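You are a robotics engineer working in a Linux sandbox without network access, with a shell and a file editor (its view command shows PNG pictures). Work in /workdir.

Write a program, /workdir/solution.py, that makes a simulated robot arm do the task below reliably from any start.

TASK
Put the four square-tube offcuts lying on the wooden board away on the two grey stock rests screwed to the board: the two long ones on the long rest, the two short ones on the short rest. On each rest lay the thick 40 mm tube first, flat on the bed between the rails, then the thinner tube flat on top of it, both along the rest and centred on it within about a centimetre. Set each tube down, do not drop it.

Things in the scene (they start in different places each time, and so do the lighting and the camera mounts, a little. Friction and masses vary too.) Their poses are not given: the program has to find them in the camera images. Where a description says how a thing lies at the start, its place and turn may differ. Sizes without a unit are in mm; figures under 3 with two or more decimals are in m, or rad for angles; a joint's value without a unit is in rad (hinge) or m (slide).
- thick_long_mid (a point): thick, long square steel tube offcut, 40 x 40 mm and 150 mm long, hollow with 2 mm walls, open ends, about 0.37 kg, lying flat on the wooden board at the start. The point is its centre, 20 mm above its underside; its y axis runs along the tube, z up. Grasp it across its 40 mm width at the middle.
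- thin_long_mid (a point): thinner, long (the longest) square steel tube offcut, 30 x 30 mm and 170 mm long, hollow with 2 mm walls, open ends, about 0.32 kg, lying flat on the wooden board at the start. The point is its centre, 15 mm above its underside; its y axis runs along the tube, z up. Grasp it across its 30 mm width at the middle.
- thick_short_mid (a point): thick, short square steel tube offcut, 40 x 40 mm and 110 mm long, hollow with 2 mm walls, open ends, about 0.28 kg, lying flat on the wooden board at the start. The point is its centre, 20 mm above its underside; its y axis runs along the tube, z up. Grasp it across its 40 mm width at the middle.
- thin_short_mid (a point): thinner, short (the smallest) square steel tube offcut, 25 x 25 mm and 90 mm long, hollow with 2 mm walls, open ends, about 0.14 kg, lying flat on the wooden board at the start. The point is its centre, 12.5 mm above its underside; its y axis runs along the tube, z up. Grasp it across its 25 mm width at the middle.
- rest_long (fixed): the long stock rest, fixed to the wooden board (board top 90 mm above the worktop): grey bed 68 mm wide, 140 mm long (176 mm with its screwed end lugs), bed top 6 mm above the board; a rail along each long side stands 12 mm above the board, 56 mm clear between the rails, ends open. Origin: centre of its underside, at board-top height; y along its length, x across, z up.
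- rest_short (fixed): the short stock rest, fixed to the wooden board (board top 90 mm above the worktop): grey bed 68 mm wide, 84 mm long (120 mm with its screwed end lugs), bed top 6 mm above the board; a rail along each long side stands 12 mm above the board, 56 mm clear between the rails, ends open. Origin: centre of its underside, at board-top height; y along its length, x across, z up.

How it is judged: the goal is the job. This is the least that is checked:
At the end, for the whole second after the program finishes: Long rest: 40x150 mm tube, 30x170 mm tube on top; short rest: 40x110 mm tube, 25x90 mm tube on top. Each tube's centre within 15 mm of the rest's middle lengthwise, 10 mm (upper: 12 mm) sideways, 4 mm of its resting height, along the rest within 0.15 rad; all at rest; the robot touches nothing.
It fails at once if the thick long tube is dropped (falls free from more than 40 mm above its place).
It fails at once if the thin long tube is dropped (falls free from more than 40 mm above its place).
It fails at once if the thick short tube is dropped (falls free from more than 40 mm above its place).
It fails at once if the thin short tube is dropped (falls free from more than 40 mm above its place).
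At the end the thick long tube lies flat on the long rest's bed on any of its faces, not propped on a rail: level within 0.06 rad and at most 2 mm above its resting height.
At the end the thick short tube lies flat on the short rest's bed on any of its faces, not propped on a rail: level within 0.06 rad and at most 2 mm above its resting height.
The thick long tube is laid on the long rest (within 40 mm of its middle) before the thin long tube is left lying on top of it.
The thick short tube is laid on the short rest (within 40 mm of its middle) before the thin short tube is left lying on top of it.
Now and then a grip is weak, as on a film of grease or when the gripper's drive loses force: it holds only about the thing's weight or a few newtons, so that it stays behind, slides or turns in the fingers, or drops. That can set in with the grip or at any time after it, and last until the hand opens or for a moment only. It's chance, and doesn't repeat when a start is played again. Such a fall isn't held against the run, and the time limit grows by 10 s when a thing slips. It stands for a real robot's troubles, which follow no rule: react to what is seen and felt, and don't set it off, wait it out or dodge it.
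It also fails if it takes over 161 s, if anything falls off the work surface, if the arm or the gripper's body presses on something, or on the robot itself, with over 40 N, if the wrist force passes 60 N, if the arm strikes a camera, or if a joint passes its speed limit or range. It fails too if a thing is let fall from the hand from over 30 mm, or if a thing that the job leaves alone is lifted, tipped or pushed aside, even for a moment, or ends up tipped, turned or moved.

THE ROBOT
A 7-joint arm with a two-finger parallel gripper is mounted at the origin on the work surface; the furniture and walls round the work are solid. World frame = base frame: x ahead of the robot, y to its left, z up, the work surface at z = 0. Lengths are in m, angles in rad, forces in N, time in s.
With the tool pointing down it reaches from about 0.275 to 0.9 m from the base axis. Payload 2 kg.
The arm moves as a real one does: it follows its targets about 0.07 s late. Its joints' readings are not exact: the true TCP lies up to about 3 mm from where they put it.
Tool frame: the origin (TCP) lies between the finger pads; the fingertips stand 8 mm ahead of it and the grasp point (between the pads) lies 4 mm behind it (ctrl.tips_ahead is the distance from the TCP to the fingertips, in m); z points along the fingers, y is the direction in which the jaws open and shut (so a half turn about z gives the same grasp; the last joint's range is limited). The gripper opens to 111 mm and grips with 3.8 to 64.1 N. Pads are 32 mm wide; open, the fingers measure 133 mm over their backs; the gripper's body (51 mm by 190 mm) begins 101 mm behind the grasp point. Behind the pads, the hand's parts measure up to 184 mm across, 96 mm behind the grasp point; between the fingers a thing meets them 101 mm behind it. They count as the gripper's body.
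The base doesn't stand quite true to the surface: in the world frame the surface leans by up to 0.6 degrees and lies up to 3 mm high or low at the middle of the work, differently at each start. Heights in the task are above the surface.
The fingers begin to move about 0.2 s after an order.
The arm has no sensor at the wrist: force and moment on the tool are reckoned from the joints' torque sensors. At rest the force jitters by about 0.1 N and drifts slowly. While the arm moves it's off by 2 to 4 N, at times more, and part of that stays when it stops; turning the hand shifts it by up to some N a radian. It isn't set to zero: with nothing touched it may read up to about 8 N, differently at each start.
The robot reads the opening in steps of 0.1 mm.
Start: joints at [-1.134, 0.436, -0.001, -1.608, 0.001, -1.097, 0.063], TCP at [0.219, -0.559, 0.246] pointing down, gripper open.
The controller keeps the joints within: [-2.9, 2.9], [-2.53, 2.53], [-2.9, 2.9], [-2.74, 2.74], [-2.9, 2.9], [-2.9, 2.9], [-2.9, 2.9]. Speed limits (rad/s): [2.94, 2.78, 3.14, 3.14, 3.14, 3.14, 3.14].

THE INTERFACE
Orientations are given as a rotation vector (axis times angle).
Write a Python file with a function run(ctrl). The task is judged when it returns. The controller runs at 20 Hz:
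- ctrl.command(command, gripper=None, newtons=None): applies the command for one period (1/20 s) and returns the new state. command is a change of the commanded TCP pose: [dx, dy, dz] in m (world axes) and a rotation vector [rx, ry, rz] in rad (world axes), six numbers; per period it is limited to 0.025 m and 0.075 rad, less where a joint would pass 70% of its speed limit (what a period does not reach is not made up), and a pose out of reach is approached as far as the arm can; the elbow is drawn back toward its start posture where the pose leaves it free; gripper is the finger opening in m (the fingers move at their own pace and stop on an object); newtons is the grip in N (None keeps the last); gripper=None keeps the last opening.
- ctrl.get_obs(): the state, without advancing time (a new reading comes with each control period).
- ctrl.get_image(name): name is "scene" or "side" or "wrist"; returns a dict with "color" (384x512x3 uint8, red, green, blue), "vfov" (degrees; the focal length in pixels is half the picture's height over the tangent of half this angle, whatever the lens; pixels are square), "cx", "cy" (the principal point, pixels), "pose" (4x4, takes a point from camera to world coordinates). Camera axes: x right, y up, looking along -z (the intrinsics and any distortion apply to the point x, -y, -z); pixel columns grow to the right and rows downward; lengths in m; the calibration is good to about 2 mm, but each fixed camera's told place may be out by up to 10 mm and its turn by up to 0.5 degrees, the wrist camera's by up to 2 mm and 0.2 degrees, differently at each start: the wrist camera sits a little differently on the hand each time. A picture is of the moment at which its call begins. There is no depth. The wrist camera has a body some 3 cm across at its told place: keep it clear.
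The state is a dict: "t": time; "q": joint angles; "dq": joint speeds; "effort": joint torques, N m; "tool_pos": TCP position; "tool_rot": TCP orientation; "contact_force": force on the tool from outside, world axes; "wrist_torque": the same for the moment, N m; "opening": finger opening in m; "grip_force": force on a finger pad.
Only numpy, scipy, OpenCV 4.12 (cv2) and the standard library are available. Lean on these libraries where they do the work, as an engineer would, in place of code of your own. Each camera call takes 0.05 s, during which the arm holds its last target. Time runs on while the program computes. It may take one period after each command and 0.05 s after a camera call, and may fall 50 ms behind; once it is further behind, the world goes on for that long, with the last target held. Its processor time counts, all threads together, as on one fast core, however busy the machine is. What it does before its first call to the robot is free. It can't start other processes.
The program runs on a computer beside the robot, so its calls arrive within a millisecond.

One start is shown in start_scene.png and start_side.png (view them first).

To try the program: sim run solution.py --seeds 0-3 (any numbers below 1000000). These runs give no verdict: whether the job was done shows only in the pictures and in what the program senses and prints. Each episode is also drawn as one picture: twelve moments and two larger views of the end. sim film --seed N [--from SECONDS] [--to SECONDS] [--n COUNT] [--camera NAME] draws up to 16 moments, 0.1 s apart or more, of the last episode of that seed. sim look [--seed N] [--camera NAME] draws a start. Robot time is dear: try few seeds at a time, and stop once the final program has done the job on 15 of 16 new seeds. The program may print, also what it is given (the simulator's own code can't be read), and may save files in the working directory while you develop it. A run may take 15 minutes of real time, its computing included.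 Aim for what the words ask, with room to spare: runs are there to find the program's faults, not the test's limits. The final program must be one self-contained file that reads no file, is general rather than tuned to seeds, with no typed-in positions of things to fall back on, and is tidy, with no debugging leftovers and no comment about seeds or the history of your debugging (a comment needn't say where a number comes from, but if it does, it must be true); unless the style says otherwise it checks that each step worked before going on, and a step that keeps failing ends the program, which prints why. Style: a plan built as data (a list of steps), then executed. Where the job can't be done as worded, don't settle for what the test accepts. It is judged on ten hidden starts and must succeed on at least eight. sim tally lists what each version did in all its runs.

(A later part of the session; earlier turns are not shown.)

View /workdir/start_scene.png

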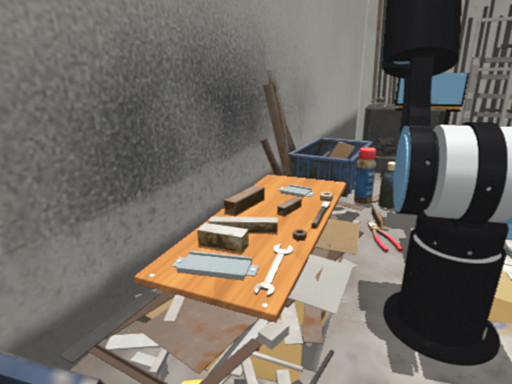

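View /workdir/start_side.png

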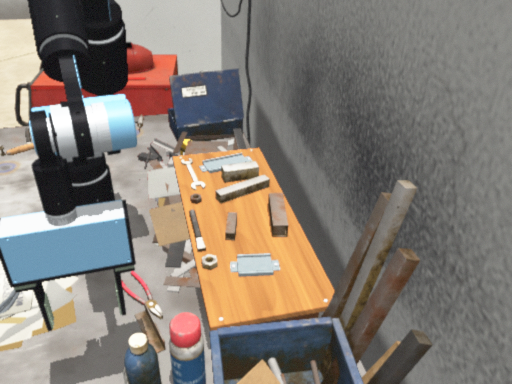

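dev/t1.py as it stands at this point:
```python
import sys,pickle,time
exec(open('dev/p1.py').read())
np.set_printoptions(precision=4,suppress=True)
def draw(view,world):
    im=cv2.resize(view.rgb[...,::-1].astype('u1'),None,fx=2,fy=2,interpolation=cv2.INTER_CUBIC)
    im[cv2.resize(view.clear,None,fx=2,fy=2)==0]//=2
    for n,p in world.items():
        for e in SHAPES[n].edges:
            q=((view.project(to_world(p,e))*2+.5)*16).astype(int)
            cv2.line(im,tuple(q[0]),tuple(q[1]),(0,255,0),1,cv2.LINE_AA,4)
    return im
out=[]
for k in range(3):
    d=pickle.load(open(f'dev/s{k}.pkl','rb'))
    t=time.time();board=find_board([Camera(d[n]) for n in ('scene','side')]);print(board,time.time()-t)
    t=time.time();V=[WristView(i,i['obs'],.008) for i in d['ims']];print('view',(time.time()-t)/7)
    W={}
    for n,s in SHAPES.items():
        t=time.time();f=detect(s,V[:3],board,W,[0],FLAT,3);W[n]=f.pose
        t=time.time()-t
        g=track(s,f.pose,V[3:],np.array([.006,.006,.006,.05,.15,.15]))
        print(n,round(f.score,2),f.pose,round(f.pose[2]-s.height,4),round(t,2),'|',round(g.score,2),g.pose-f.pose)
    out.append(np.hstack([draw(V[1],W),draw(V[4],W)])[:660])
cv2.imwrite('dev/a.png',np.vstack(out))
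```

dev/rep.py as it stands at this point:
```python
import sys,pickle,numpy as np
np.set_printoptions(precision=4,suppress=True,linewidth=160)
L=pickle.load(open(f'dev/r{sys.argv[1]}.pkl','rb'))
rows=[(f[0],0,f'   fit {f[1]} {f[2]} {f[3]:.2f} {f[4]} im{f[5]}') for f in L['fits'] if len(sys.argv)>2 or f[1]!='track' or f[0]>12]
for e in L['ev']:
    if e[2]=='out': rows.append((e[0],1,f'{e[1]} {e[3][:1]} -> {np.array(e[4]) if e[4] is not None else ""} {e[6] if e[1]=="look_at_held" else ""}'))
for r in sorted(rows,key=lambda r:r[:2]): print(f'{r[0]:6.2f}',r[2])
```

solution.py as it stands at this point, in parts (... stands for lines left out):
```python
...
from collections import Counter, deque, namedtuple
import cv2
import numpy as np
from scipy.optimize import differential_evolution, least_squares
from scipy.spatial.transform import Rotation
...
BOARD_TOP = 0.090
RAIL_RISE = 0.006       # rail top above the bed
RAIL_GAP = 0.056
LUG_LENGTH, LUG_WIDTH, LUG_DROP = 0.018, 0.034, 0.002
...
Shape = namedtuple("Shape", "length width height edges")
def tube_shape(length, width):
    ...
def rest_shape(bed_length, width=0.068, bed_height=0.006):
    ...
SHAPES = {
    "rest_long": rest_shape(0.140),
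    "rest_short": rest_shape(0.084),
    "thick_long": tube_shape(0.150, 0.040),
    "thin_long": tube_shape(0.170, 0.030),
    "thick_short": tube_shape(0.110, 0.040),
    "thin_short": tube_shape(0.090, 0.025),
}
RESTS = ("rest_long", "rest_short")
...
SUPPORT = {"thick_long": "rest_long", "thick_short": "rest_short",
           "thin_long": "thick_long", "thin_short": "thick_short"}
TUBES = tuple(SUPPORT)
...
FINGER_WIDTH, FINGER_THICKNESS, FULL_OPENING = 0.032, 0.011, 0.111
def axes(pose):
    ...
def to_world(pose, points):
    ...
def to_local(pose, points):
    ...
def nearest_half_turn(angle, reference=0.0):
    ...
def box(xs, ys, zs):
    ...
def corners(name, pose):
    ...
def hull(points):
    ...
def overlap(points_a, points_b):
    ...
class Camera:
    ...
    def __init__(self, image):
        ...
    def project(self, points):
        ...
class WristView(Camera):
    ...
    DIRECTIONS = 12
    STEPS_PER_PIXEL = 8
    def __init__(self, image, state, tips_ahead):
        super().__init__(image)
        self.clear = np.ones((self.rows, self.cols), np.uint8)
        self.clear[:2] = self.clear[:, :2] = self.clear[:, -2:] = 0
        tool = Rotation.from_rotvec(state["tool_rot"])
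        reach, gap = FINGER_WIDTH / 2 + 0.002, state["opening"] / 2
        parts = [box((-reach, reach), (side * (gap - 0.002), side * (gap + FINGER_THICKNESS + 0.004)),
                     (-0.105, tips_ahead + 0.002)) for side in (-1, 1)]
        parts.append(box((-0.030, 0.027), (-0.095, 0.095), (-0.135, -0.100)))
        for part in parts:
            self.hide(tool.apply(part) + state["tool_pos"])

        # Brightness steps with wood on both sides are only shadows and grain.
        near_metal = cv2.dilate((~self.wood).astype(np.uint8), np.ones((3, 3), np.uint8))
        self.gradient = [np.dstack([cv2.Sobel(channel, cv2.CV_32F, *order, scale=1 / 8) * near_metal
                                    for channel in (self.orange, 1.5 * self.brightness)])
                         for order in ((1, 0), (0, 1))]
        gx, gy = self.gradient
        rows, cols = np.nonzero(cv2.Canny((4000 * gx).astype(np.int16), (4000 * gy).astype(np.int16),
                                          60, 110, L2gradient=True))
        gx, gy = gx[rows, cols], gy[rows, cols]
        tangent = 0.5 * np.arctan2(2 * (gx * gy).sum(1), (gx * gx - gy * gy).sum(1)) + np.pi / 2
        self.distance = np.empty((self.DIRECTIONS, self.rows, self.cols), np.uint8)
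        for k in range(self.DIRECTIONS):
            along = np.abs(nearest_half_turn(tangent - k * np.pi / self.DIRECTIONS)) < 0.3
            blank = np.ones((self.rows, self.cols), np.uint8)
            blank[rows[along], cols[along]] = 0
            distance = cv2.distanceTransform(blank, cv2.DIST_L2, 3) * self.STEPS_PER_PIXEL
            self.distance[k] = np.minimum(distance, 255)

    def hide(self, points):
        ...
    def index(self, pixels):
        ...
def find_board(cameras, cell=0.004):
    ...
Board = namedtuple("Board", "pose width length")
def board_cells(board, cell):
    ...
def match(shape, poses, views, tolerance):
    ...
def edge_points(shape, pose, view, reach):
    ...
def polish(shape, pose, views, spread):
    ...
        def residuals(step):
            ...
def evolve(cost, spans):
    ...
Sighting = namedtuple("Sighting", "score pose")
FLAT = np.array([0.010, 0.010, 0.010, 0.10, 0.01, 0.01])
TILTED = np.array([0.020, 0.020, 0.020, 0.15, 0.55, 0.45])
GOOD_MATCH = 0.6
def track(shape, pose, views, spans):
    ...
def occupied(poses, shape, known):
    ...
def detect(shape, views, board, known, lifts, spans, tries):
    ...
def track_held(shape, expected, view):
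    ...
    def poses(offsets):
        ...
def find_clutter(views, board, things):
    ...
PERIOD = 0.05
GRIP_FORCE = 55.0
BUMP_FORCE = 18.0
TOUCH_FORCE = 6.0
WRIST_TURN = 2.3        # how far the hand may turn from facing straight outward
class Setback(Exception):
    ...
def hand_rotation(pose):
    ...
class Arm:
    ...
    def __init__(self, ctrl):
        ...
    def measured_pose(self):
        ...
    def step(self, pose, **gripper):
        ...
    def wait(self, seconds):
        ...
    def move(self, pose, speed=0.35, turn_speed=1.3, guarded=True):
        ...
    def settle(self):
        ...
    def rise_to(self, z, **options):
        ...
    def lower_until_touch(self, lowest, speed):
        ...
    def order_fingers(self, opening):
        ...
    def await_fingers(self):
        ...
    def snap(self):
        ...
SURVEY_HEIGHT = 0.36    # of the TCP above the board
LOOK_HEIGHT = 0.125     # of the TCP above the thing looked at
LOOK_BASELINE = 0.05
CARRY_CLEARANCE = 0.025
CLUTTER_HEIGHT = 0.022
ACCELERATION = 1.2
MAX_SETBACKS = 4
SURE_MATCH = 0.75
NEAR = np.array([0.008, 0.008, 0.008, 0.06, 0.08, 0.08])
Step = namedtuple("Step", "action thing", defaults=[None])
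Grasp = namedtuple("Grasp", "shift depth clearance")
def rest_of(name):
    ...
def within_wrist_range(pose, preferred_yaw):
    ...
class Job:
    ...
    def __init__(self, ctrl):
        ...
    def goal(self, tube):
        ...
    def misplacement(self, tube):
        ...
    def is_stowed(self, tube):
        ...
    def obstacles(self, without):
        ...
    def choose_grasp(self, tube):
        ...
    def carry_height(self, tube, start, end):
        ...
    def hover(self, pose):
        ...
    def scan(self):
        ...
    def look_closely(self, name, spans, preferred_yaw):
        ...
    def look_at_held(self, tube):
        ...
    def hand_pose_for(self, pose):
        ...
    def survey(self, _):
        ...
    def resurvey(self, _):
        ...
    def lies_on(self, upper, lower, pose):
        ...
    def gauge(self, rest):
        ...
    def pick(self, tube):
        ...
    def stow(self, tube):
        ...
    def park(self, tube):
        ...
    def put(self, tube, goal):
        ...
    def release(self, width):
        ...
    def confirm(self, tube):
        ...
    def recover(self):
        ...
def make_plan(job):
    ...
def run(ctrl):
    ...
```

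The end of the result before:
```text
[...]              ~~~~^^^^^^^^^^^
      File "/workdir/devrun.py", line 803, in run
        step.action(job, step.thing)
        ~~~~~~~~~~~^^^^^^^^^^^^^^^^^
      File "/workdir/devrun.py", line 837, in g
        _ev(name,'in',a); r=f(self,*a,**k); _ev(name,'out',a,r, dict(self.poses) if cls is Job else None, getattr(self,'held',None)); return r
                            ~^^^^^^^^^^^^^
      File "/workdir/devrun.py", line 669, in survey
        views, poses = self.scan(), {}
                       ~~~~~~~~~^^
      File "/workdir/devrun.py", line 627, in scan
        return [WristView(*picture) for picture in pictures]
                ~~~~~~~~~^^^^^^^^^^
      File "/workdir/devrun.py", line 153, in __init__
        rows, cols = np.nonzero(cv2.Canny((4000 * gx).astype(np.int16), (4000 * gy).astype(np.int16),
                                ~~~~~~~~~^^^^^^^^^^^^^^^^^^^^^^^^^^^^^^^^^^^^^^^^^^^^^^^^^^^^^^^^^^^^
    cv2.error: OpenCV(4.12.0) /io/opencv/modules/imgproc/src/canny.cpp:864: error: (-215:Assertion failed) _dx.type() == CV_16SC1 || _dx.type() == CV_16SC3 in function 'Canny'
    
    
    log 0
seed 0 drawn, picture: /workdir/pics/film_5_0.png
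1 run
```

```bash
cd /workdir; python3 - <<'E'
s=open('solution.py').read()
s=s.replace('''        rows, cols = np.nonzero(cv2.Canny((4000 * gx).astype(np.int16), (4000 * gy).astype(np.int16),
                                          60, 110, L2gradient=True))
''','''        dx, dy = ((4000 * g).astype(np.int16)[..., [0, 1, 1]].copy() for g in (gx, gy))
        rows, cols = np.nonzero(cv2.Canny(dx, dy, 60, 110, L2gradient=True))
''')
open('solution.py','w').write(s)
E
sed -i "s#dev/p1.py#solution.py#" dev/t1.py; OMP_NUM_THREADS=1 python3 dev/t1.py | head -9 && rm dev/r0.pkl && cat solution.py dev/wrap.py > devrun.py && sim run devrun.py --seeds 0; python3 dev/rep.py 0
```

```text
Board(pose=array([ 0.4419, -0.0384,  0.09  ,  0.2915,  0.    ,  0.    ]), width=0.2919454040527344, length=0.703810791015625) 0.16396617889404297
view 0.04964709281921387
rest_long 0.82 [ 0.4349  0.1553  0.0951  0.5121 -0.0019  0.0062] 0.0891 0.53 | 0.81 [ 0.0012 -0.0009  0.     -0.0009  0.0085 -0.0133]
rest_short 0.75 [ 0.4626 -0.1871  0.0936  0.2764  0.0008  0.0025] 0.0876 0.4 | 0.72 [-0.     -0.0011  0.0009  0.0002  0.0088 -0.0041]
thick_long 0.83 [ 0.5306 -0.0428  0.1286  1.3686  0.0013 -0.0031] 0.0886 0.72 | 0.77 [ 0.0008 -0.0013  0.0007  0.0006 -0.016   0.0053]
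thin_long 0.82 [ 0.5547 -0.2914  0.1213  1.0801 -0.0037 -0.0086] 0.0913 0.77 | 0.85 [ 0.0006 -0.0016 -0.0008 -0.0021  0.0067 -0.0034]
thick_short 0.82 [0.3599 0.2326 0.1337 0.4638 0.0055 0.0204] 0.0937 0.59 | 0.81 [ 0.0006 -0.0007 -0.0011 -0.002  -0.0042  0.0091]
thin_short 0.81 [ 0.4497 -0.0018  0.114   0.9532 -0.0034  0.0034] 0.089 0.74 | 0.83 [ 0.0015 -0.0008 -0.0002  0.0009  0.0074  0.0198]
Board(pose=array([ 0.4381, -0.0378,  0.09  ,  0.2915,  0.    ,  0.    ]), width=0.2996080932617188, length=0.7325455322265625) 0.05948495864868164
seed 0: ran (75.04 s, 7.79 s of it while the program computed)
  peaks (forces smoothed over 0.04 s; joint_speed as a share of its limit): {'wrist_N': 21.96, 'joint_speed': 0.39}
  printed:
    thick_long is on rest_long: +0.3 mm along, +0.8 mm across, +0.4 mm up, turned +0.002 rad
    thick_short is on rest_short: -1.3 mm along, +0.0 mm across, +0.5 mm up, turned +0.002 rad
    thin_long is on thick_long: +0.7 mm along, +2.5 mm across, -0.8 mm up, turned +0.004 rad
    thin_short is on thick_short: -0.5 mm along, -0.7 mm across, +0.4 mm up, turned +0.011 rad
    All four tubes are stowed after 73.6 s.
    log 0
seed 0 drawn, picture: /workdir/pics/film_6_0.png
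1 run
  6.61    fit detect rest_long 0.79 [ 0.5078 -0.3252  0.0962  0.1037 -0.0063 -0.0525] im6
  6.61    fit detect rest_short 0.83 [0.3709 0.2732 0.1029 0.4191 0.0071 0.0002] im6
  6.61    fit detect thick_long 0.87 [ 0.5289 -0.1884  0.129   0.4717  0.0029 -0.0036] im6
  6.61    fit detect thin_long 0.86 [ 0.434   0.0007  0.1234  0.6469 -0.001   0.0216] im6
  6.61    fit detect thick_short 0.81 [ 0.5502 -0.0886  0.132   0.3519 -0.0055  0.0008] im6
  6.61    fit detect thin_short 0.86 [ 0.4086  0.0965  0.1169  2.7019 -0.0057 -0.0035] im6
  6.61 survey (None,) ->  
 16.05    fit track rest_long 0.85 [ 0.5062 -0.3284  0.0971  0.1022  0.      0.    ] im8
 16.05 gauge ('rest_long',) ->  
 18.51    fit track thick_long 0.87 [ 0.5286 -0.1912  0.1321  0.4705 -0.0007 -0.0152] im10
 18.51 choose_grasp ('thick_long',) -> [0.    0.026 0.01 ] 
 21.82 pick ('thick_long',) ->  
 21.82 carry_height ('thick_long',) -> 0.1770543490558532 
 23.42    fit track_held thick_long 0.69 [ 0.5063 -0.3295  0.1769  0.1019  0.017   0.001 ] im11
 23.42 look_at_held ('thick_long',) -> True [-0.0003 -0.0007  0.018   0.      0.      0.    ]
 25.28 lower_until_touch (np.float64(0.11118256945529409),) -> True 
 25.78 stow ('thick_long',) ->  
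 28.53    fit track thick_long 0.85 [ 0.5064 -0.3276  0.1375  0.1044 -0.0061 -0.0063] im13
 28.53 confirm ('thick_long',) ->  
 32.41    fit track rest_short 0.86 [0.3736 0.2715 0.101  0.4135 0.     0.    ] im15
 32.41 gauge ('rest_short',) ->  
 35.72    fit track thick_short 0.84 [ 0.5497 -0.0926  0.1311  0.3508  0.054  -0.0197] im17
 35.72 choose_grasp ('thick_short',) -> [0.    0.026 0.01 ] 
 38.98 pick ('thick_short',) ->  
 38.98 carry_height ('thick_short',) -> 0.1913255299917186 
 42.38    fit track_held thick_short 0.68 [ 0.3741  0.2693  0.1943  0.4115  0.0073 -0.002 ] im18
 42.38 look_at_held ('thick_short',) -> True [ 0.0001 -0.0007  0.0207  0.      0.      0.    ]
 44.42 lower_until_touch (np.float64(0.11227246870357777),) -> True 
 44.92 stow ('thick_short',) ->  
 47.38    fit track thick_short 0.88 [0.3723 0.271  0.1415 0.4157 0.0073 0.032 ] im20
 47.38 confirm ('thick_short',) ->  
 49.61    fit track thin_long 0.88 [ 0.4348 -0.0023  0.1253  0.6436 -0.0102  0.0379] im22
 49.61 choose_grasp ('thin_long',) -> [0.    0.023 0.01 ] 
 52.79 pick ('thin_long',) ->  
 52.79 carry_height ('thin_long',) -> 0.1939390552888181 
 55.84    fit track_held thin_long 0.65 [ 0.5061 -0.3267  0.1923  0.1033  0.025   0.0098] im23
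 55.84 look_at_held ('thin_long',) -> True [-0.0004 -0.0005  0.0136  0.      0.      0.    ]
 57.49 lower_until_touch (np.float64(0.14556781804926247),) -> True 
 57.99 stow ('thin_long',) ->  
 60.49    fit track thin_long 0.87 [ 0.5067 -0.3259  0.1663  0.1061  0.0177 -0.0155] im25
 60.49 confirm ('thin_long',) ->  
 63.28    fit track thin_short 0.87 [ 0.4106  0.0951  0.117  -0.4321  0.0616  0.0334] im27
 63.28 choose_grasp ('thin_short',) -> [0.    0.018 0.01 ] 
 66.22 pick ('thin_short',) ->  
 66.22 carry_height ('thin_short',) -> 0.19531925395816943 
 68.62    fit track_held thin_short 0.69 [ 0.3743  0.2699  0.1939  0.4104 -0.1221 -0.0003] im28
 68.62 look_at_held ('thin_short',) -> True [ 0.0013 -0.0003  0.0093  0.     -0.1226  0.    ]
 70.64 lower_until_touch (np.float64(0.14888215181463862),) -> True 
 71.14 stow ('thin_short',) ->  
 73.59    fit track thin_short 0.87 [0.3733 0.2707 0.1664 0.4245 0.074  0.0411] im30
 73.59 confirm ('thin_short',) ->
```

View /workdir/pics/film_6_0.png

```bash
cd /workdir; cat > dev/vis.py <<'E'
import sys,pickle
exec(open('solution.py').read())
L=pickle.load(open(f'dev/r{sys.argv[1]}.pkl','rb'))
def draw(i,fits,sc=1.25):
    n,im,o=L['ims'][i]; view=WristView(im,o,.008)
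    im=cv2.resize(view.rgb[...,::-1].astype('u1'),None,fx=sc,fy=sc,interpolation=cv2.INTER_CUBIC)
    for n,p in fits:
        if p is None: continue
        for e in SHAPES[n].edges:
            q=(((view.project(to_world(p,e))+.5)*sc-.5)*16).astype(int)
            cv2.line(im,tuple(q[0]),tuple(q[1]),(0,255,0),1,cv2.LINE_AA,4)
    cv2.putText(im,f'{i} t={o["t"]:.1f}',(5,20),0,.6,(255,255,255),2)
    return im[:int(335*sc)]
out=[]
for i in map(int,sys.argv[2:]):
    ks=[f[5] for f in L['fits'] if f[5]>i]
    fs=[f for f in L['fits'] if ks and f[5]==min(ks)]
    out.append(draw(i,list({f[2]:f[4] for f in fs}.items())))
while len(out)%3: out.append(out[0]*0)
cv2.imwrite('dev/a.png',np.vstack([np.hstack(out[i:i+3]) for i in range(0,len(out),3)]))
E
python3 dev/vis.py 0 2 5 7 10 12 17 22 24 25 26 27 29
cat > dev/force.py <<'E'
import sys,pickle,numpy as np
np.set_printoptions(precision=4,suppress=True,linewidth=160)
L=pickle.load(open(f'dev/r{sys.argv[1]}.pkl','rb'))
for o in L['obs']:
    if float(sys.argv[2])<=o['t']<=float(sys.argv[3]): print(f"{o['t']:.2f}",o['tool_pos'],np.round(o['contact_force'],1),np.round(o['wrist_torque'],2),round(o['opening'],4),round(o['grip_force'],1),o.get('gripper',''))
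E
python3 dev/force.py 0 19.3 26
```

View /workdir/dev/a.png

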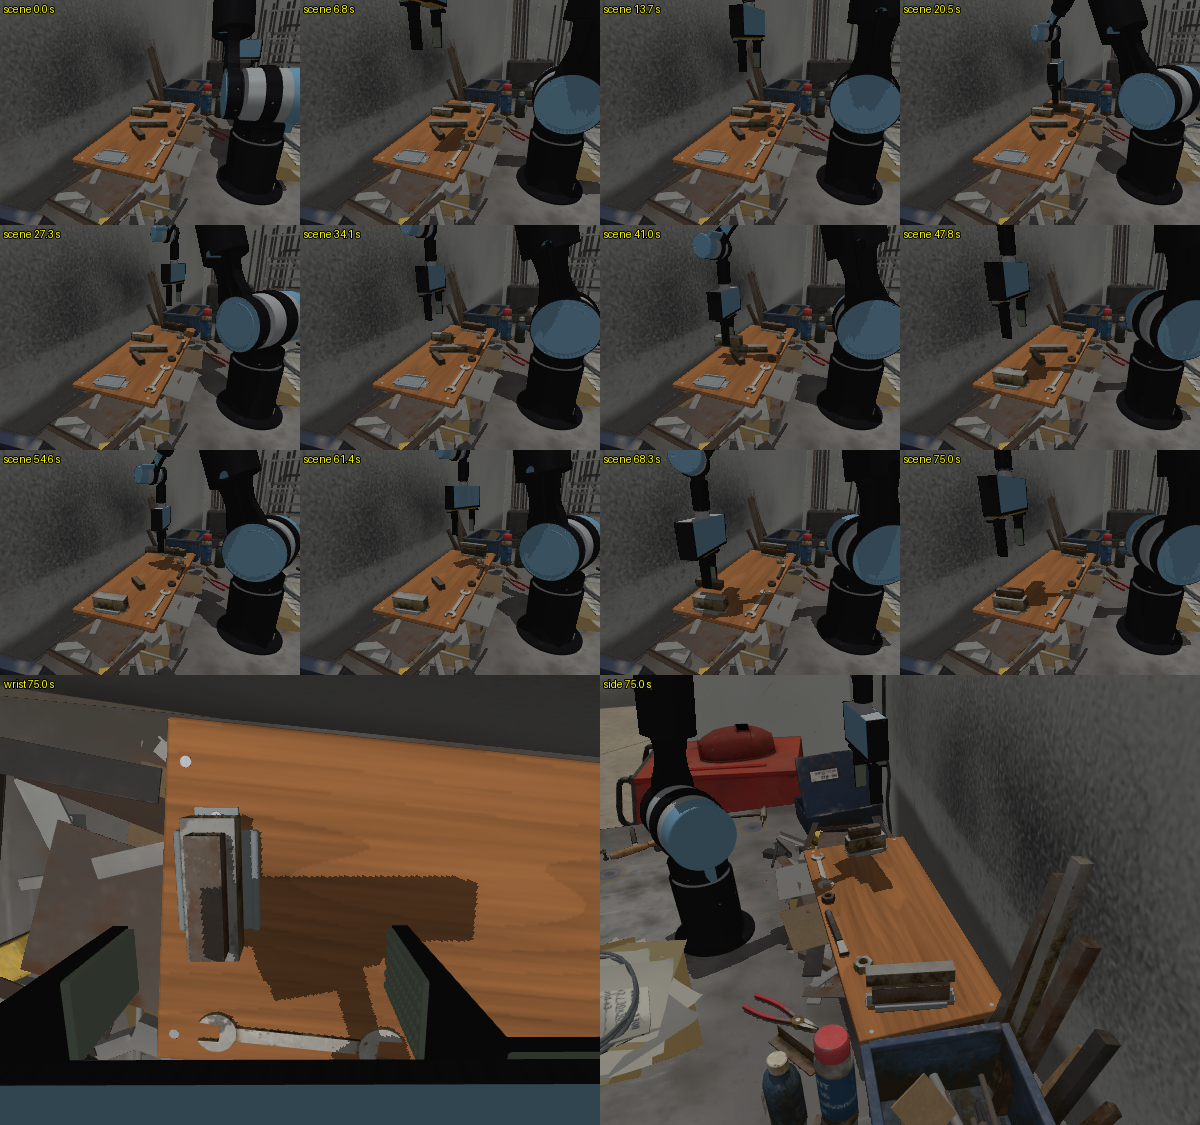

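```text
19.32 [ 0.5222 -0.1774  0.1887] [-8.1 -3.8 -5.8] [-0.85  1.34  0.41] 0.0608 0.0 
19.37 [ 0.524  -0.1823  0.1787] [-8.4 -4.6 -6.8] [-1.04  1.39  0.44] 0.0605 0.0 
19.42 [ 0.5255 -0.1865  0.1702] [-7.2 -3.9 -6.2] [-0.87  1.19  0.38] 0.0604 0.0 
19.47 [ 0.5264 -0.1896  0.1634] [-6.9 -3.8 -6. ] [-0.81  1.12  0.36] 0.0604 0.0 
19.52 [ 0.5269 -0.1917  0.1591] [-6.5 -3.6 -5.8] [-0.78  1.08  0.35] 0.0604 0.0 
19.57 [ 0.5271 -0.1925  0.1573] [-6.3 -3.2 -5.5] [-0.7   1.03  0.33] 0.0604 0.0 
19.62 [ 0.5273 -0.1925  0.1576] [-6.1 -2.7 -4.7] [-0.65  1.01  0.31] 0.0604 0.0 
19.67 [ 0.5276 -0.1924  0.1587] [-6.7 -2.4 -4.5] [-0.62  1.09  0.33] 0.0604 0.0 
19.72 [ 0.5281 -0.1922  0.16  ] [-6.9 -2.8 -4.3] [-0.7   1.12  0.34] 0.0604 0.0 
19.77 [ 0.5285 -0.192   0.161 ] [-6.7 -2.8 -4.5] [-0.69  1.12  0.34] 0.0604 0.0 
19.82 [ 0.5289 -0.1919  0.1616] [-6.9 -3.1 -4.4] [-0.75  1.13  0.36] 0.0604 0.0 
19.87 [ 0.529  -0.1918  0.1617] [-6.9 -3.1 -4.9] [-0.75  1.15  0.36] 0.0604 0.0 
19.92 [ 0.529  -0.1917  0.1617] [-6.9 -3.  -4.9] [-0.74  1.15  0.35] 0.0604 0.0 
19.97 [ 0.529  -0.1917  0.1617] [-6.8 -3.1 -4.8] [-0.74  1.15  0.34] 0.0604 0.0 
20.02 [ 0.529  -0.1918  0.1617] [-6.9 -2.9 -4.7] [-0.73  1.14  0.34] 0.0604 0.0 
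20.07 [ 0.529  -0.1918  0.1616] [-6.8 -2.9 -4.7] [-0.7   1.14  0.35] 0.0604 0.0 
20.12 [ 0.529  -0.1919  0.1614] [-7.  -2.8 -4.6] [-0.69  1.13  0.35] 0.0604 0.0 
20.17 [ 0.5289 -0.1919  0.161 ] [-6.9 -2.8 -4.5] [-0.68  1.13  0.34] 0.0604 0.0 
20.22 [ 0.5291 -0.1919  0.1605] [-7.1 -2.9 -4.4] [-0.71  1.15  0.35] 0.0604 0.0 
20.27 [ 0.5295 -0.1921  0.1598] [-6.9 -3.  -4.6] [-0.74  1.15  0.34] 0.0604 0.0 
20.32 [ 0.5299 -0.1922  0.1588] [-6.7 -3.2 -4.1] [-0.75  1.13  0.35] 0.0604 0.0 
20.37 [ 0.5299 -0.1922  0.1572] [-7.1 -3.9 -4. ] [-0.85  1.18  0.36] 0.0604 0.0 
20.42 [ 0.5296 -0.1921  0.1552] [-6.5 -3.7 -4.3] [-0.84  1.08  0.34] 0.0604 0.0 
20.47 [ 0.5293 -0.192   0.1529] [-6.1 -3.7 -4.6] [-0.84  0.99  0.31] 0.0604 0.0 
20.52 [ 0.5291 -0.192   0.1504] [-6.3 -3.7 -4.6] [-0.85  1.02  0.32] 0.0604 0.0 
20.57 [ 0.529  -0.1919  0.1478] [-6.1 -3.6 -4.7] [-0.84  1.01  0.31] 0.0604 0.0 
20.62 [ 0.5289 -0.1919  0.145 ] [-6.  -3.4 -4.9] [-0.8   0.98  0.31] 0.0604 0.0 
20.67 [ 0.5288 -0.1919  0.1422] [-6.  -3.3 -5.2] [-0.81  0.99  0.31] 0.0604 0.0 
20.72 [ 0.5288 -0.1919  0.1393] [-6.  -3.1 -5. ] [-0.76  0.98  0.3 ] 0.0604 0.0 
20.77 [ 0.5288 -0.1919  0.1363] [-6.7 -3.1 -4.4] [-0.73  1.09  0.34] 0.0604 0.0 
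20.82 [ 0.5287 -0.1918  0.1334] [-7.1 -3.4 -4.2] [-0.76  1.17  0.36] 0.0604 0.0 
20.87 [ 0.5287 -0.1918  0.1306] [-7.  -3.6 -4.4] [-0.82  1.15  0.37] 0.0604 0.0 
20.92 [ 0.5287 -0.1918  0.1279] [-7.6 -3.4 -5.3] [-0.84  1.23  0.39] 0.0604 0.0 
20.97 [ 0.5287 -0.1918  0.1253] [-7.3 -3.4 -5. ] [-0.78  1.21  0.38] 0.0604 0.0 
21.02 [ 0.5286 -0.1918  0.1229] [-7.4 -3.1 -4.7] [-0.76  1.21  0.36] 0.0604 0.0 
21.07 [ 0.5286 -0.1918  0.1208] [-7.4 -3.5 -4.6] [-0.82  1.23  0.37] 0.0604 0.0 
21.12 [ 0.5286 -0.1918  0.1189] [-7.5 -3.4 -4.8] [-0.81  1.24  0.38] 0.0604 0.0 
21.17 [ 0.5286 -0.1918  0.1173] [-7.5 -3.3 -4.5] [-0.77  1.24  0.38] 0.0604 0.0 
21.22 [ 0.5286 -0.1918  0.116 ] [-7.2 -3.4 -4.1] [-0.74  1.23  0.38] 0.0604 0.0 
21.27 [ 0.5286 -0.1918  0.115 ] [-7.3 -3.3 -4.2] [-0.76  1.23  0.37] 0.0604 0.0 
21.32 [ 0.5286 -0.1918  0.1145] [-7.8 -2.8 -4.5] [-0.68  1.29  0.38] 0.0604 0.0 
21.37 [ 0.5287 -0.1918  0.1142] [-7.7 -3.  -4.1] [-0.69  1.28  0.39] 0.0604 0.0 0.0
21.42 [ 0.5287 -0.1918  0.1142] [-7.6 -3.  -3.9] [-0.69  1.26  0.38] 0.0604 0.0 
21.47 [ 0.5287 -0.1918  0.1143] [-7.7 -3.  -4.1] [-0.69  1.27  0.39] 0.0604 0.0 
21.52 [ 0.5286 -0.1918  0.1143] [-7.6 -3.  -3.9] [-0.69  1.26  0.38] 0.0604 0.0 
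21.57 [ 0.5286 -0.1918  0.1143] [-7.5 -2.8 -4.1] [-0.69  1.27  0.37] 0.054 0.0 
21.62 [ 0.5286 -0.1918  0.1143] [-7.6 -2.9 -4.2] [-0.69  1.27  0.38] 0.0425 0.0 
21.67 [ 0.5286 -0.1918  0.1143] [-7.1 -2.7 -4.1] [-0.61  1.22  0.38] 0.0398 54.9 
21.72 [ 0.5286 -0.1918  0.1143] [-6.9 -3.1 -4.5] [-0.71  1.18  0.38] 0.0398 54.9 
21.77 [ 0.5286 -0.1918  0.1143] [-6.8 -3.1 -5.1] [-0.74  1.15  0.38] 0.0398 54.9 
21.82 [ 0.5286 -0.1918  0.1143] [-7.  -3.1 -5.5] [-0.72  1.17  0.37] 0.0398 54.9 
21.87 [ 0.5286 -0.1918  0.1143] [-7.1 -3.1 -5.9] [-0.72  1.2   0.38] 0.0398 54.9 
21.92 [ 0.5283 -0.1917  0.1144] [-7.3 -2.9 -8.4] [-0.69  1.21  0.38] 0.0398 54.9 
21.97 [ 0.5273 -0.1913  0.1157] [-8.  -2.4 -9.8] [-0.63  1.32  0.4 ] 0.0398 54.9 
22.02 [ 0.5266 -0.191   0.1192] [ -7.9  -2.7 -10.3] [-0.71  1.28  0.39] 0.0398 54.9 
22.07 [ 0.5267 -0.191   0.1251] [-7.6 -3.  -9.4] [-0.75  1.26  0.39] 0.0398 54.9 
22.12 [ 0.5274 -0.1912  0.1328] [-7.5 -3.2 -9.7] [-0.79  1.22  0.38] 0.0398 54.9 
22.17 [ 0.5284 -0.1914  0.1413] [-7.4 -3.7 -8.8] [-0.9   1.2   0.38] 0.0398 54.9 
22.22 [ 0.5293 -0.1916  0.1493] [-7.3 -2.8 -8.6] [-0.76  1.21  0.37] 0.0398 54.9 
22.27 [ 0.5299 -0.1919  0.156 ] [-7.8 -2.9 -8. ] [-0.79  1.31  0.4 ] 0.0398 54.9 
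22.32 [ 0.5303 -0.1921  0.1605] [-7.2 -2.9 -7.4] [-0.78  1.19  0.36] 0.0398 54.9 
22.37 [ 0.5304 -0.1921  0.1625] [-7.1 -2.4 -7.6] [-0.72  1.18  0.36] 0.0398 54.9 
22.42 [ 0.53   -0.1924  0.1623] [-7.  -1.7 -8.6] [-0.58  1.17  0.36] 0.0398 54.9 
22.47 [ 0.5293 -0.1939  0.1615] [-7.  -1.2 -8.7] [-0.51  1.15  0.35] 0.0398 54.9 
22.52 [ 0.5282 -0.1974  0.1605] [-6.7 -0.2 -8.6] [-0.38  1.11  0.34] 0.0398 54.9 
22.57 [ 0.5271 -0.2035  0.1597] [-6.4 -1.6 -8.8] [-0.58  1.08  0.35] 0.0398 54.9 
22.62 [ 0.5256 -0.212   0.1593] [-7.3 -1.4 -9. ] [-0.55  1.19  0.37] 0.0398 54.9 
22.67 [ 0.5239 -0.2224  0.1591] [-6.8 -2.3 -9.3] [-0.68  1.11  0.34] 0.0398 54.9 
22.72 [ 0.5219 -0.234   0.1591] [-6.2 -2.  -9.9] [-0.67  1.03  0.31] 0.0398 54.9 
22.77 [ 0.5197 -0.2463  0.1592] [-6.9 -1.  -8. ] [-0.38  1.17  0.34] 0.0398 54.9 
22.82 [ 0.5175 -0.2589  0.1592] [-6.9 -0.3 -8.2] [-0.3   1.21  0.33] 0.0398 54.9 
22.87 [ 0.5152 -0.2714  0.1592] [-6.9 -0.4 -8.5] [-0.33  1.23  0.34] 0.0398 54.9 
22.92 [ 0.513  -0.2835  0.1591] [-7.1 -1.7 -8.2] [-0.51  1.22  0.33] 0.0398 54.9 
22.97 [ 0.511  -0.2949  0.159 ] [-6.9 -3.2 -8.2] [-0.72  1.14  0.29] 0.0398 54.9 
23.02 [ 0.5091 -0.3052  0.1588] [-7.2 -2.5 -8. ] [-0.62  1.21  0.3 ] 0.0398 54.9 
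23.07 [ 0.5076 -0.314   0.1587] [-6.9 -2.8 -8.2] [-0.65  1.16  0.28] 0.0398 54.9 
23.12 [ 0.5065 -0.321   0.1585] [-7.  -2.4 -8.4] [-0.59  1.22  0.3 ] 0.0398 54.9 
23.17 [ 0.5057 -0.3262  0.1585] [-6.7 -1.6 -9.5] [-0.49  1.17  0.29] 0.0398 54.9 
23.22 [ 0.5053 -0.3294  0.1585] [-7.2 -0.7 -8.8] [-0.32  1.27  0.33] 0.0398 54.9 
23.27 [ 0.5049 -0.3309  0.1586] [-7.5 -0.9 -8.9] [-0.35  1.34  0.35] 0.0398 54.9 
23.32 [ 0.5051 -0.3306  0.1586] [-7.7 -0.2 -9.1] [-0.28  1.34  0.33] 0.0398 54.9 
23.37 [ 0.5059 -0.3297  0.1587] [-7.2 -0.2 -8.9] [-0.28  1.29  0.33] 0.0398 54.9 
23.42 [ 0.5066 -0.3288  0.1589] [-7.2 -0.3 -8.9] [-0.3   1.27  0.34] 0.0398 54.9 
23.63 [ 0.5071 -0.3277  0.1595] [-7.  -0.7 -8.7] [-0.36  1.26  0.33] 0.0398 54.9 
23.68 [ 0.5068 -0.3278  0.1595] [-7.4 -0.8 -8.4] [-0.37  1.3   0.34] 0.0398 54.9 
23.73 [ 0.5066 -0.3276  0.1594] [-7.4 -0.9 -8.5] [-0.39  1.29  0.32] 0.0398 54.9 
23.78 [ 0.5067 -0.3275  0.1591] [-7.1 -0.6 -8.2] [-0.36  1.28  0.32] 0.0398 54.9 
23.83 [ 0.507  -0.3276  0.1584] [-6.9 -0.7 -8.2] [-0.35  1.23  0.31] 0.0398 54.9 
23.88 [ 0.5073 -0.3279  0.1571] [-7.  -0.7 -7.9] [-0.37  1.24  0.32] 0.0398 54.9 
23.93 [ 0.5074 -0.3282  0.1547] [-6.6 -0.2 -8. ] [-0.28  1.2   0.31] 0.0398 54.9 
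23.98 [ 0.5073 -0.3284  0.1512] [-6.8 -0.5 -8.5] [-0.33  1.22  0.31] 0.0398 54.9 
24.03 [ 0.507  -0.3284  0.1468] [-6.1 -0.8 -8.8] [-0.36  1.09  0.28] 0.0398 54.9 
24.08 [ 0.5066 -0.3282  0.1421] [-6.1 -1.2 -9.7] [-0.49  1.1   0.27] 0.0398 54.9 
24.13 [ 0.5063 -0.328   0.1376] [-5.9 -0.8 -9.3] [-0.4   1.06  0.28] 0.0398 54.9 
24.18 [ 0.5061 -0.3279  0.1338] [-5.9 -1.1 -8.7] [-0.41  1.03  0.26] 0.0398 54.9 
24.23 [ 0.5059 -0.3278  0.1308] [-5.5 -1.2 -9. ] [-0.43  0.98  0.24] 0.0398 54.9 
24.28 [ 0.5059 -0.3278  0.1289] [-5.5 -1.1 -9. ] [-0.44  0.99  0.25] 0.0398 54.9 
24.33 [ 0.5059 -0.3278  0.1282] [-5.7 -1.6 -8.7] [-0.47  1.02  0.25] 0.0398 54.9 
24.38 [ 0.5061 -0.3279  0.1281] [-5.7 -1.7 -8.3] [-0.48  1.    0.24] 0.0398 54.9 
24.43 [ 0.5063 -0.328   0.1283] [-5.8 -1.6 -7.9] [-0.48  1.05  0.26] 0.0398 54.9 
24.48 [ 0.5065 -0.3282  0.1283] [-6.  -1.5 -8.2] [-0.48  1.08  0.28] 0.0398 54.9 
24.53 [ 0.5067 -0.3283  0.1281] [-6.1 -1.4 -8. ] [-0.44  1.08  0.28] 0.0398 54.9 
24.58 [ 0.5067 -0.3282  0.1278] [-6.  -1.1 -7.9] [-0.39  1.07  0.28] 0.0398 54.9 
24.63 [ 0.5067 -0.3282  0.1274] [-6.2 -0.9 -8.1] [-0.37  1.1   0.29] 0.0398 54.9 
24.68 [ 0.5068 -0.3282  0.1271] [-6.4 -0.8 -7.9] [-0.36  1.14  0.29] 0.0398 54.9 
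24.73 [ 0.5068 -0.3282  0.1268] [-6.8 -1.  -7.8] [-0.36  1.19  0.3 ] 0.0398 54.9 
24.78 [ 0.5069 -0.3283  0.1264] [-6.8 -0.7 -7.9] [-0.32  1.19  0.31] 0.0398 54.9 
24.83 [ 0.5069 -0.3283  0.1258] [-6.6 -0.8 -7.8] [-0.35  1.16  0.3 ] 0.0398 54.9 
24.88 [ 0.5069 -0.3283  0.1251] [-6.8 -0.8 -7.9] [-0.37  1.23  0.31] 0.0398 54.9 
24.93 [ 0.5068 -0.3283  0.1243] [-6.7 -0.7 -8. ] [-0.34  1.2   0.31] 0.0398 54.9 
24.98 [ 0.5067 -0.3282  0.1234] [-6.5 -1.  -8. ] [-0.4   1.17  0.31] 0.0398 54.9 
25.03 [ 0.5066 -0.3282  0.1226] [-6.4 -1.1 -8.2] [-0.42  1.14  0.28] 0.0398 54.9 
25.08 [ 0.5066 -0.3281  0.1219] [-6.6 -0.8 -8.5] [-0.37  1.16  0.29] 0.0398 54.9 
25.13 [ 0.5066 -0.3281  0.1212] [-6.4 -1.  -8.4] [-0.4   1.13  0.3 ] 0.0398 54.9 
25.18 [ 0.5066 -0.3281  0.1206] [-6.6 -0.9 -8.6] [-0.39  1.16  0.3 ] 0.0398 54.9 
25.23 [ 0.5066 -0.3282  0.12  ] [-6.6 -1.1 -8.5] [-0.4   1.18  0.3 ] 0.0398 54.9 
25.28 [ 0.5066 -0.3282  0.1195] [-6.6 -0.1  2.9] [0.06 1.49 0.29] 0.0398 55.0 
25.33 [ 0.5066 -0.3282  0.1195] [-8.1  2.1 10.4] [0.62 1.81 0.28] 0.0398 55.0 0.054
25.38 [ 0.5066 -0.3282  0.1195] [-8.3  2.5 13.2] [0.79 1.84 0.29] 0.0398 55.0 
25.43 [ 0.5066 -0.3282  0.1195] [-8.5  2.8 15.7] [0.89 1.86 0.28] 0.0398 55.0 
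25.48 [ 0.5066 -0.3282  0.1195] [-8.9  2.8 14.9] [0.87 1.91 0.27] 0.0398 55.0 
25.53 [ 0.507  -0.3285  0.1192] [-6.7 -1.2 -4.4] [-0.42  1.19  0.32] 0.046 0.0 
25.58 [ 0.5071 -0.3285  0.1189] [-6.5 -1.1 -5. ] [-0.43  1.18  0.3 ] 0.0512 0.0 
25.63 [ 0.5069 -0.3284  0.1187] [-6.9 -1.1 -4.9] [-0.41  1.21  0.31] 0.0531 0.0 
25.68 [ 0.5068 -0.3284  0.1186] [-6.8 -1.  -4.9] [-0.4   1.2   0.31] 0.0537 0.0 
25.73 [ 0.5067 -0.3283  0.1185] [-6.8 -1.1 -4.5] [-0.38  1.19  0.31] 0.0539 0.0 
25.78 [ 0.5066 -0.3283  0.1184] [-6.7 -1.  -4.5] [-0.38  1.2   0.31] 0.0539 0.0 
25.83 [ 0.5066 -0.3283  0.1183] [-6.8 -1.1 -4.7] [-0.38  1.21  0.3 ] 0.054 0.0 
25.88 [ 0.5064 -0.3281  0.1186] [-6.3 -1.4 -5.4] [-0.45  1.17  0.31] 0.054 0.0 
25.93 [ 0.5053 -0.3275  0.1205] [-6.6 -1.3 -6.1] [-0.42  1.15  0.29] 0.054 0.0 
25.98 [ 0.5045 -0.3269  0.1253] [-6.7 -1.  -5.9] [-0.42  1.15  0.29] 0.054 0.0
```

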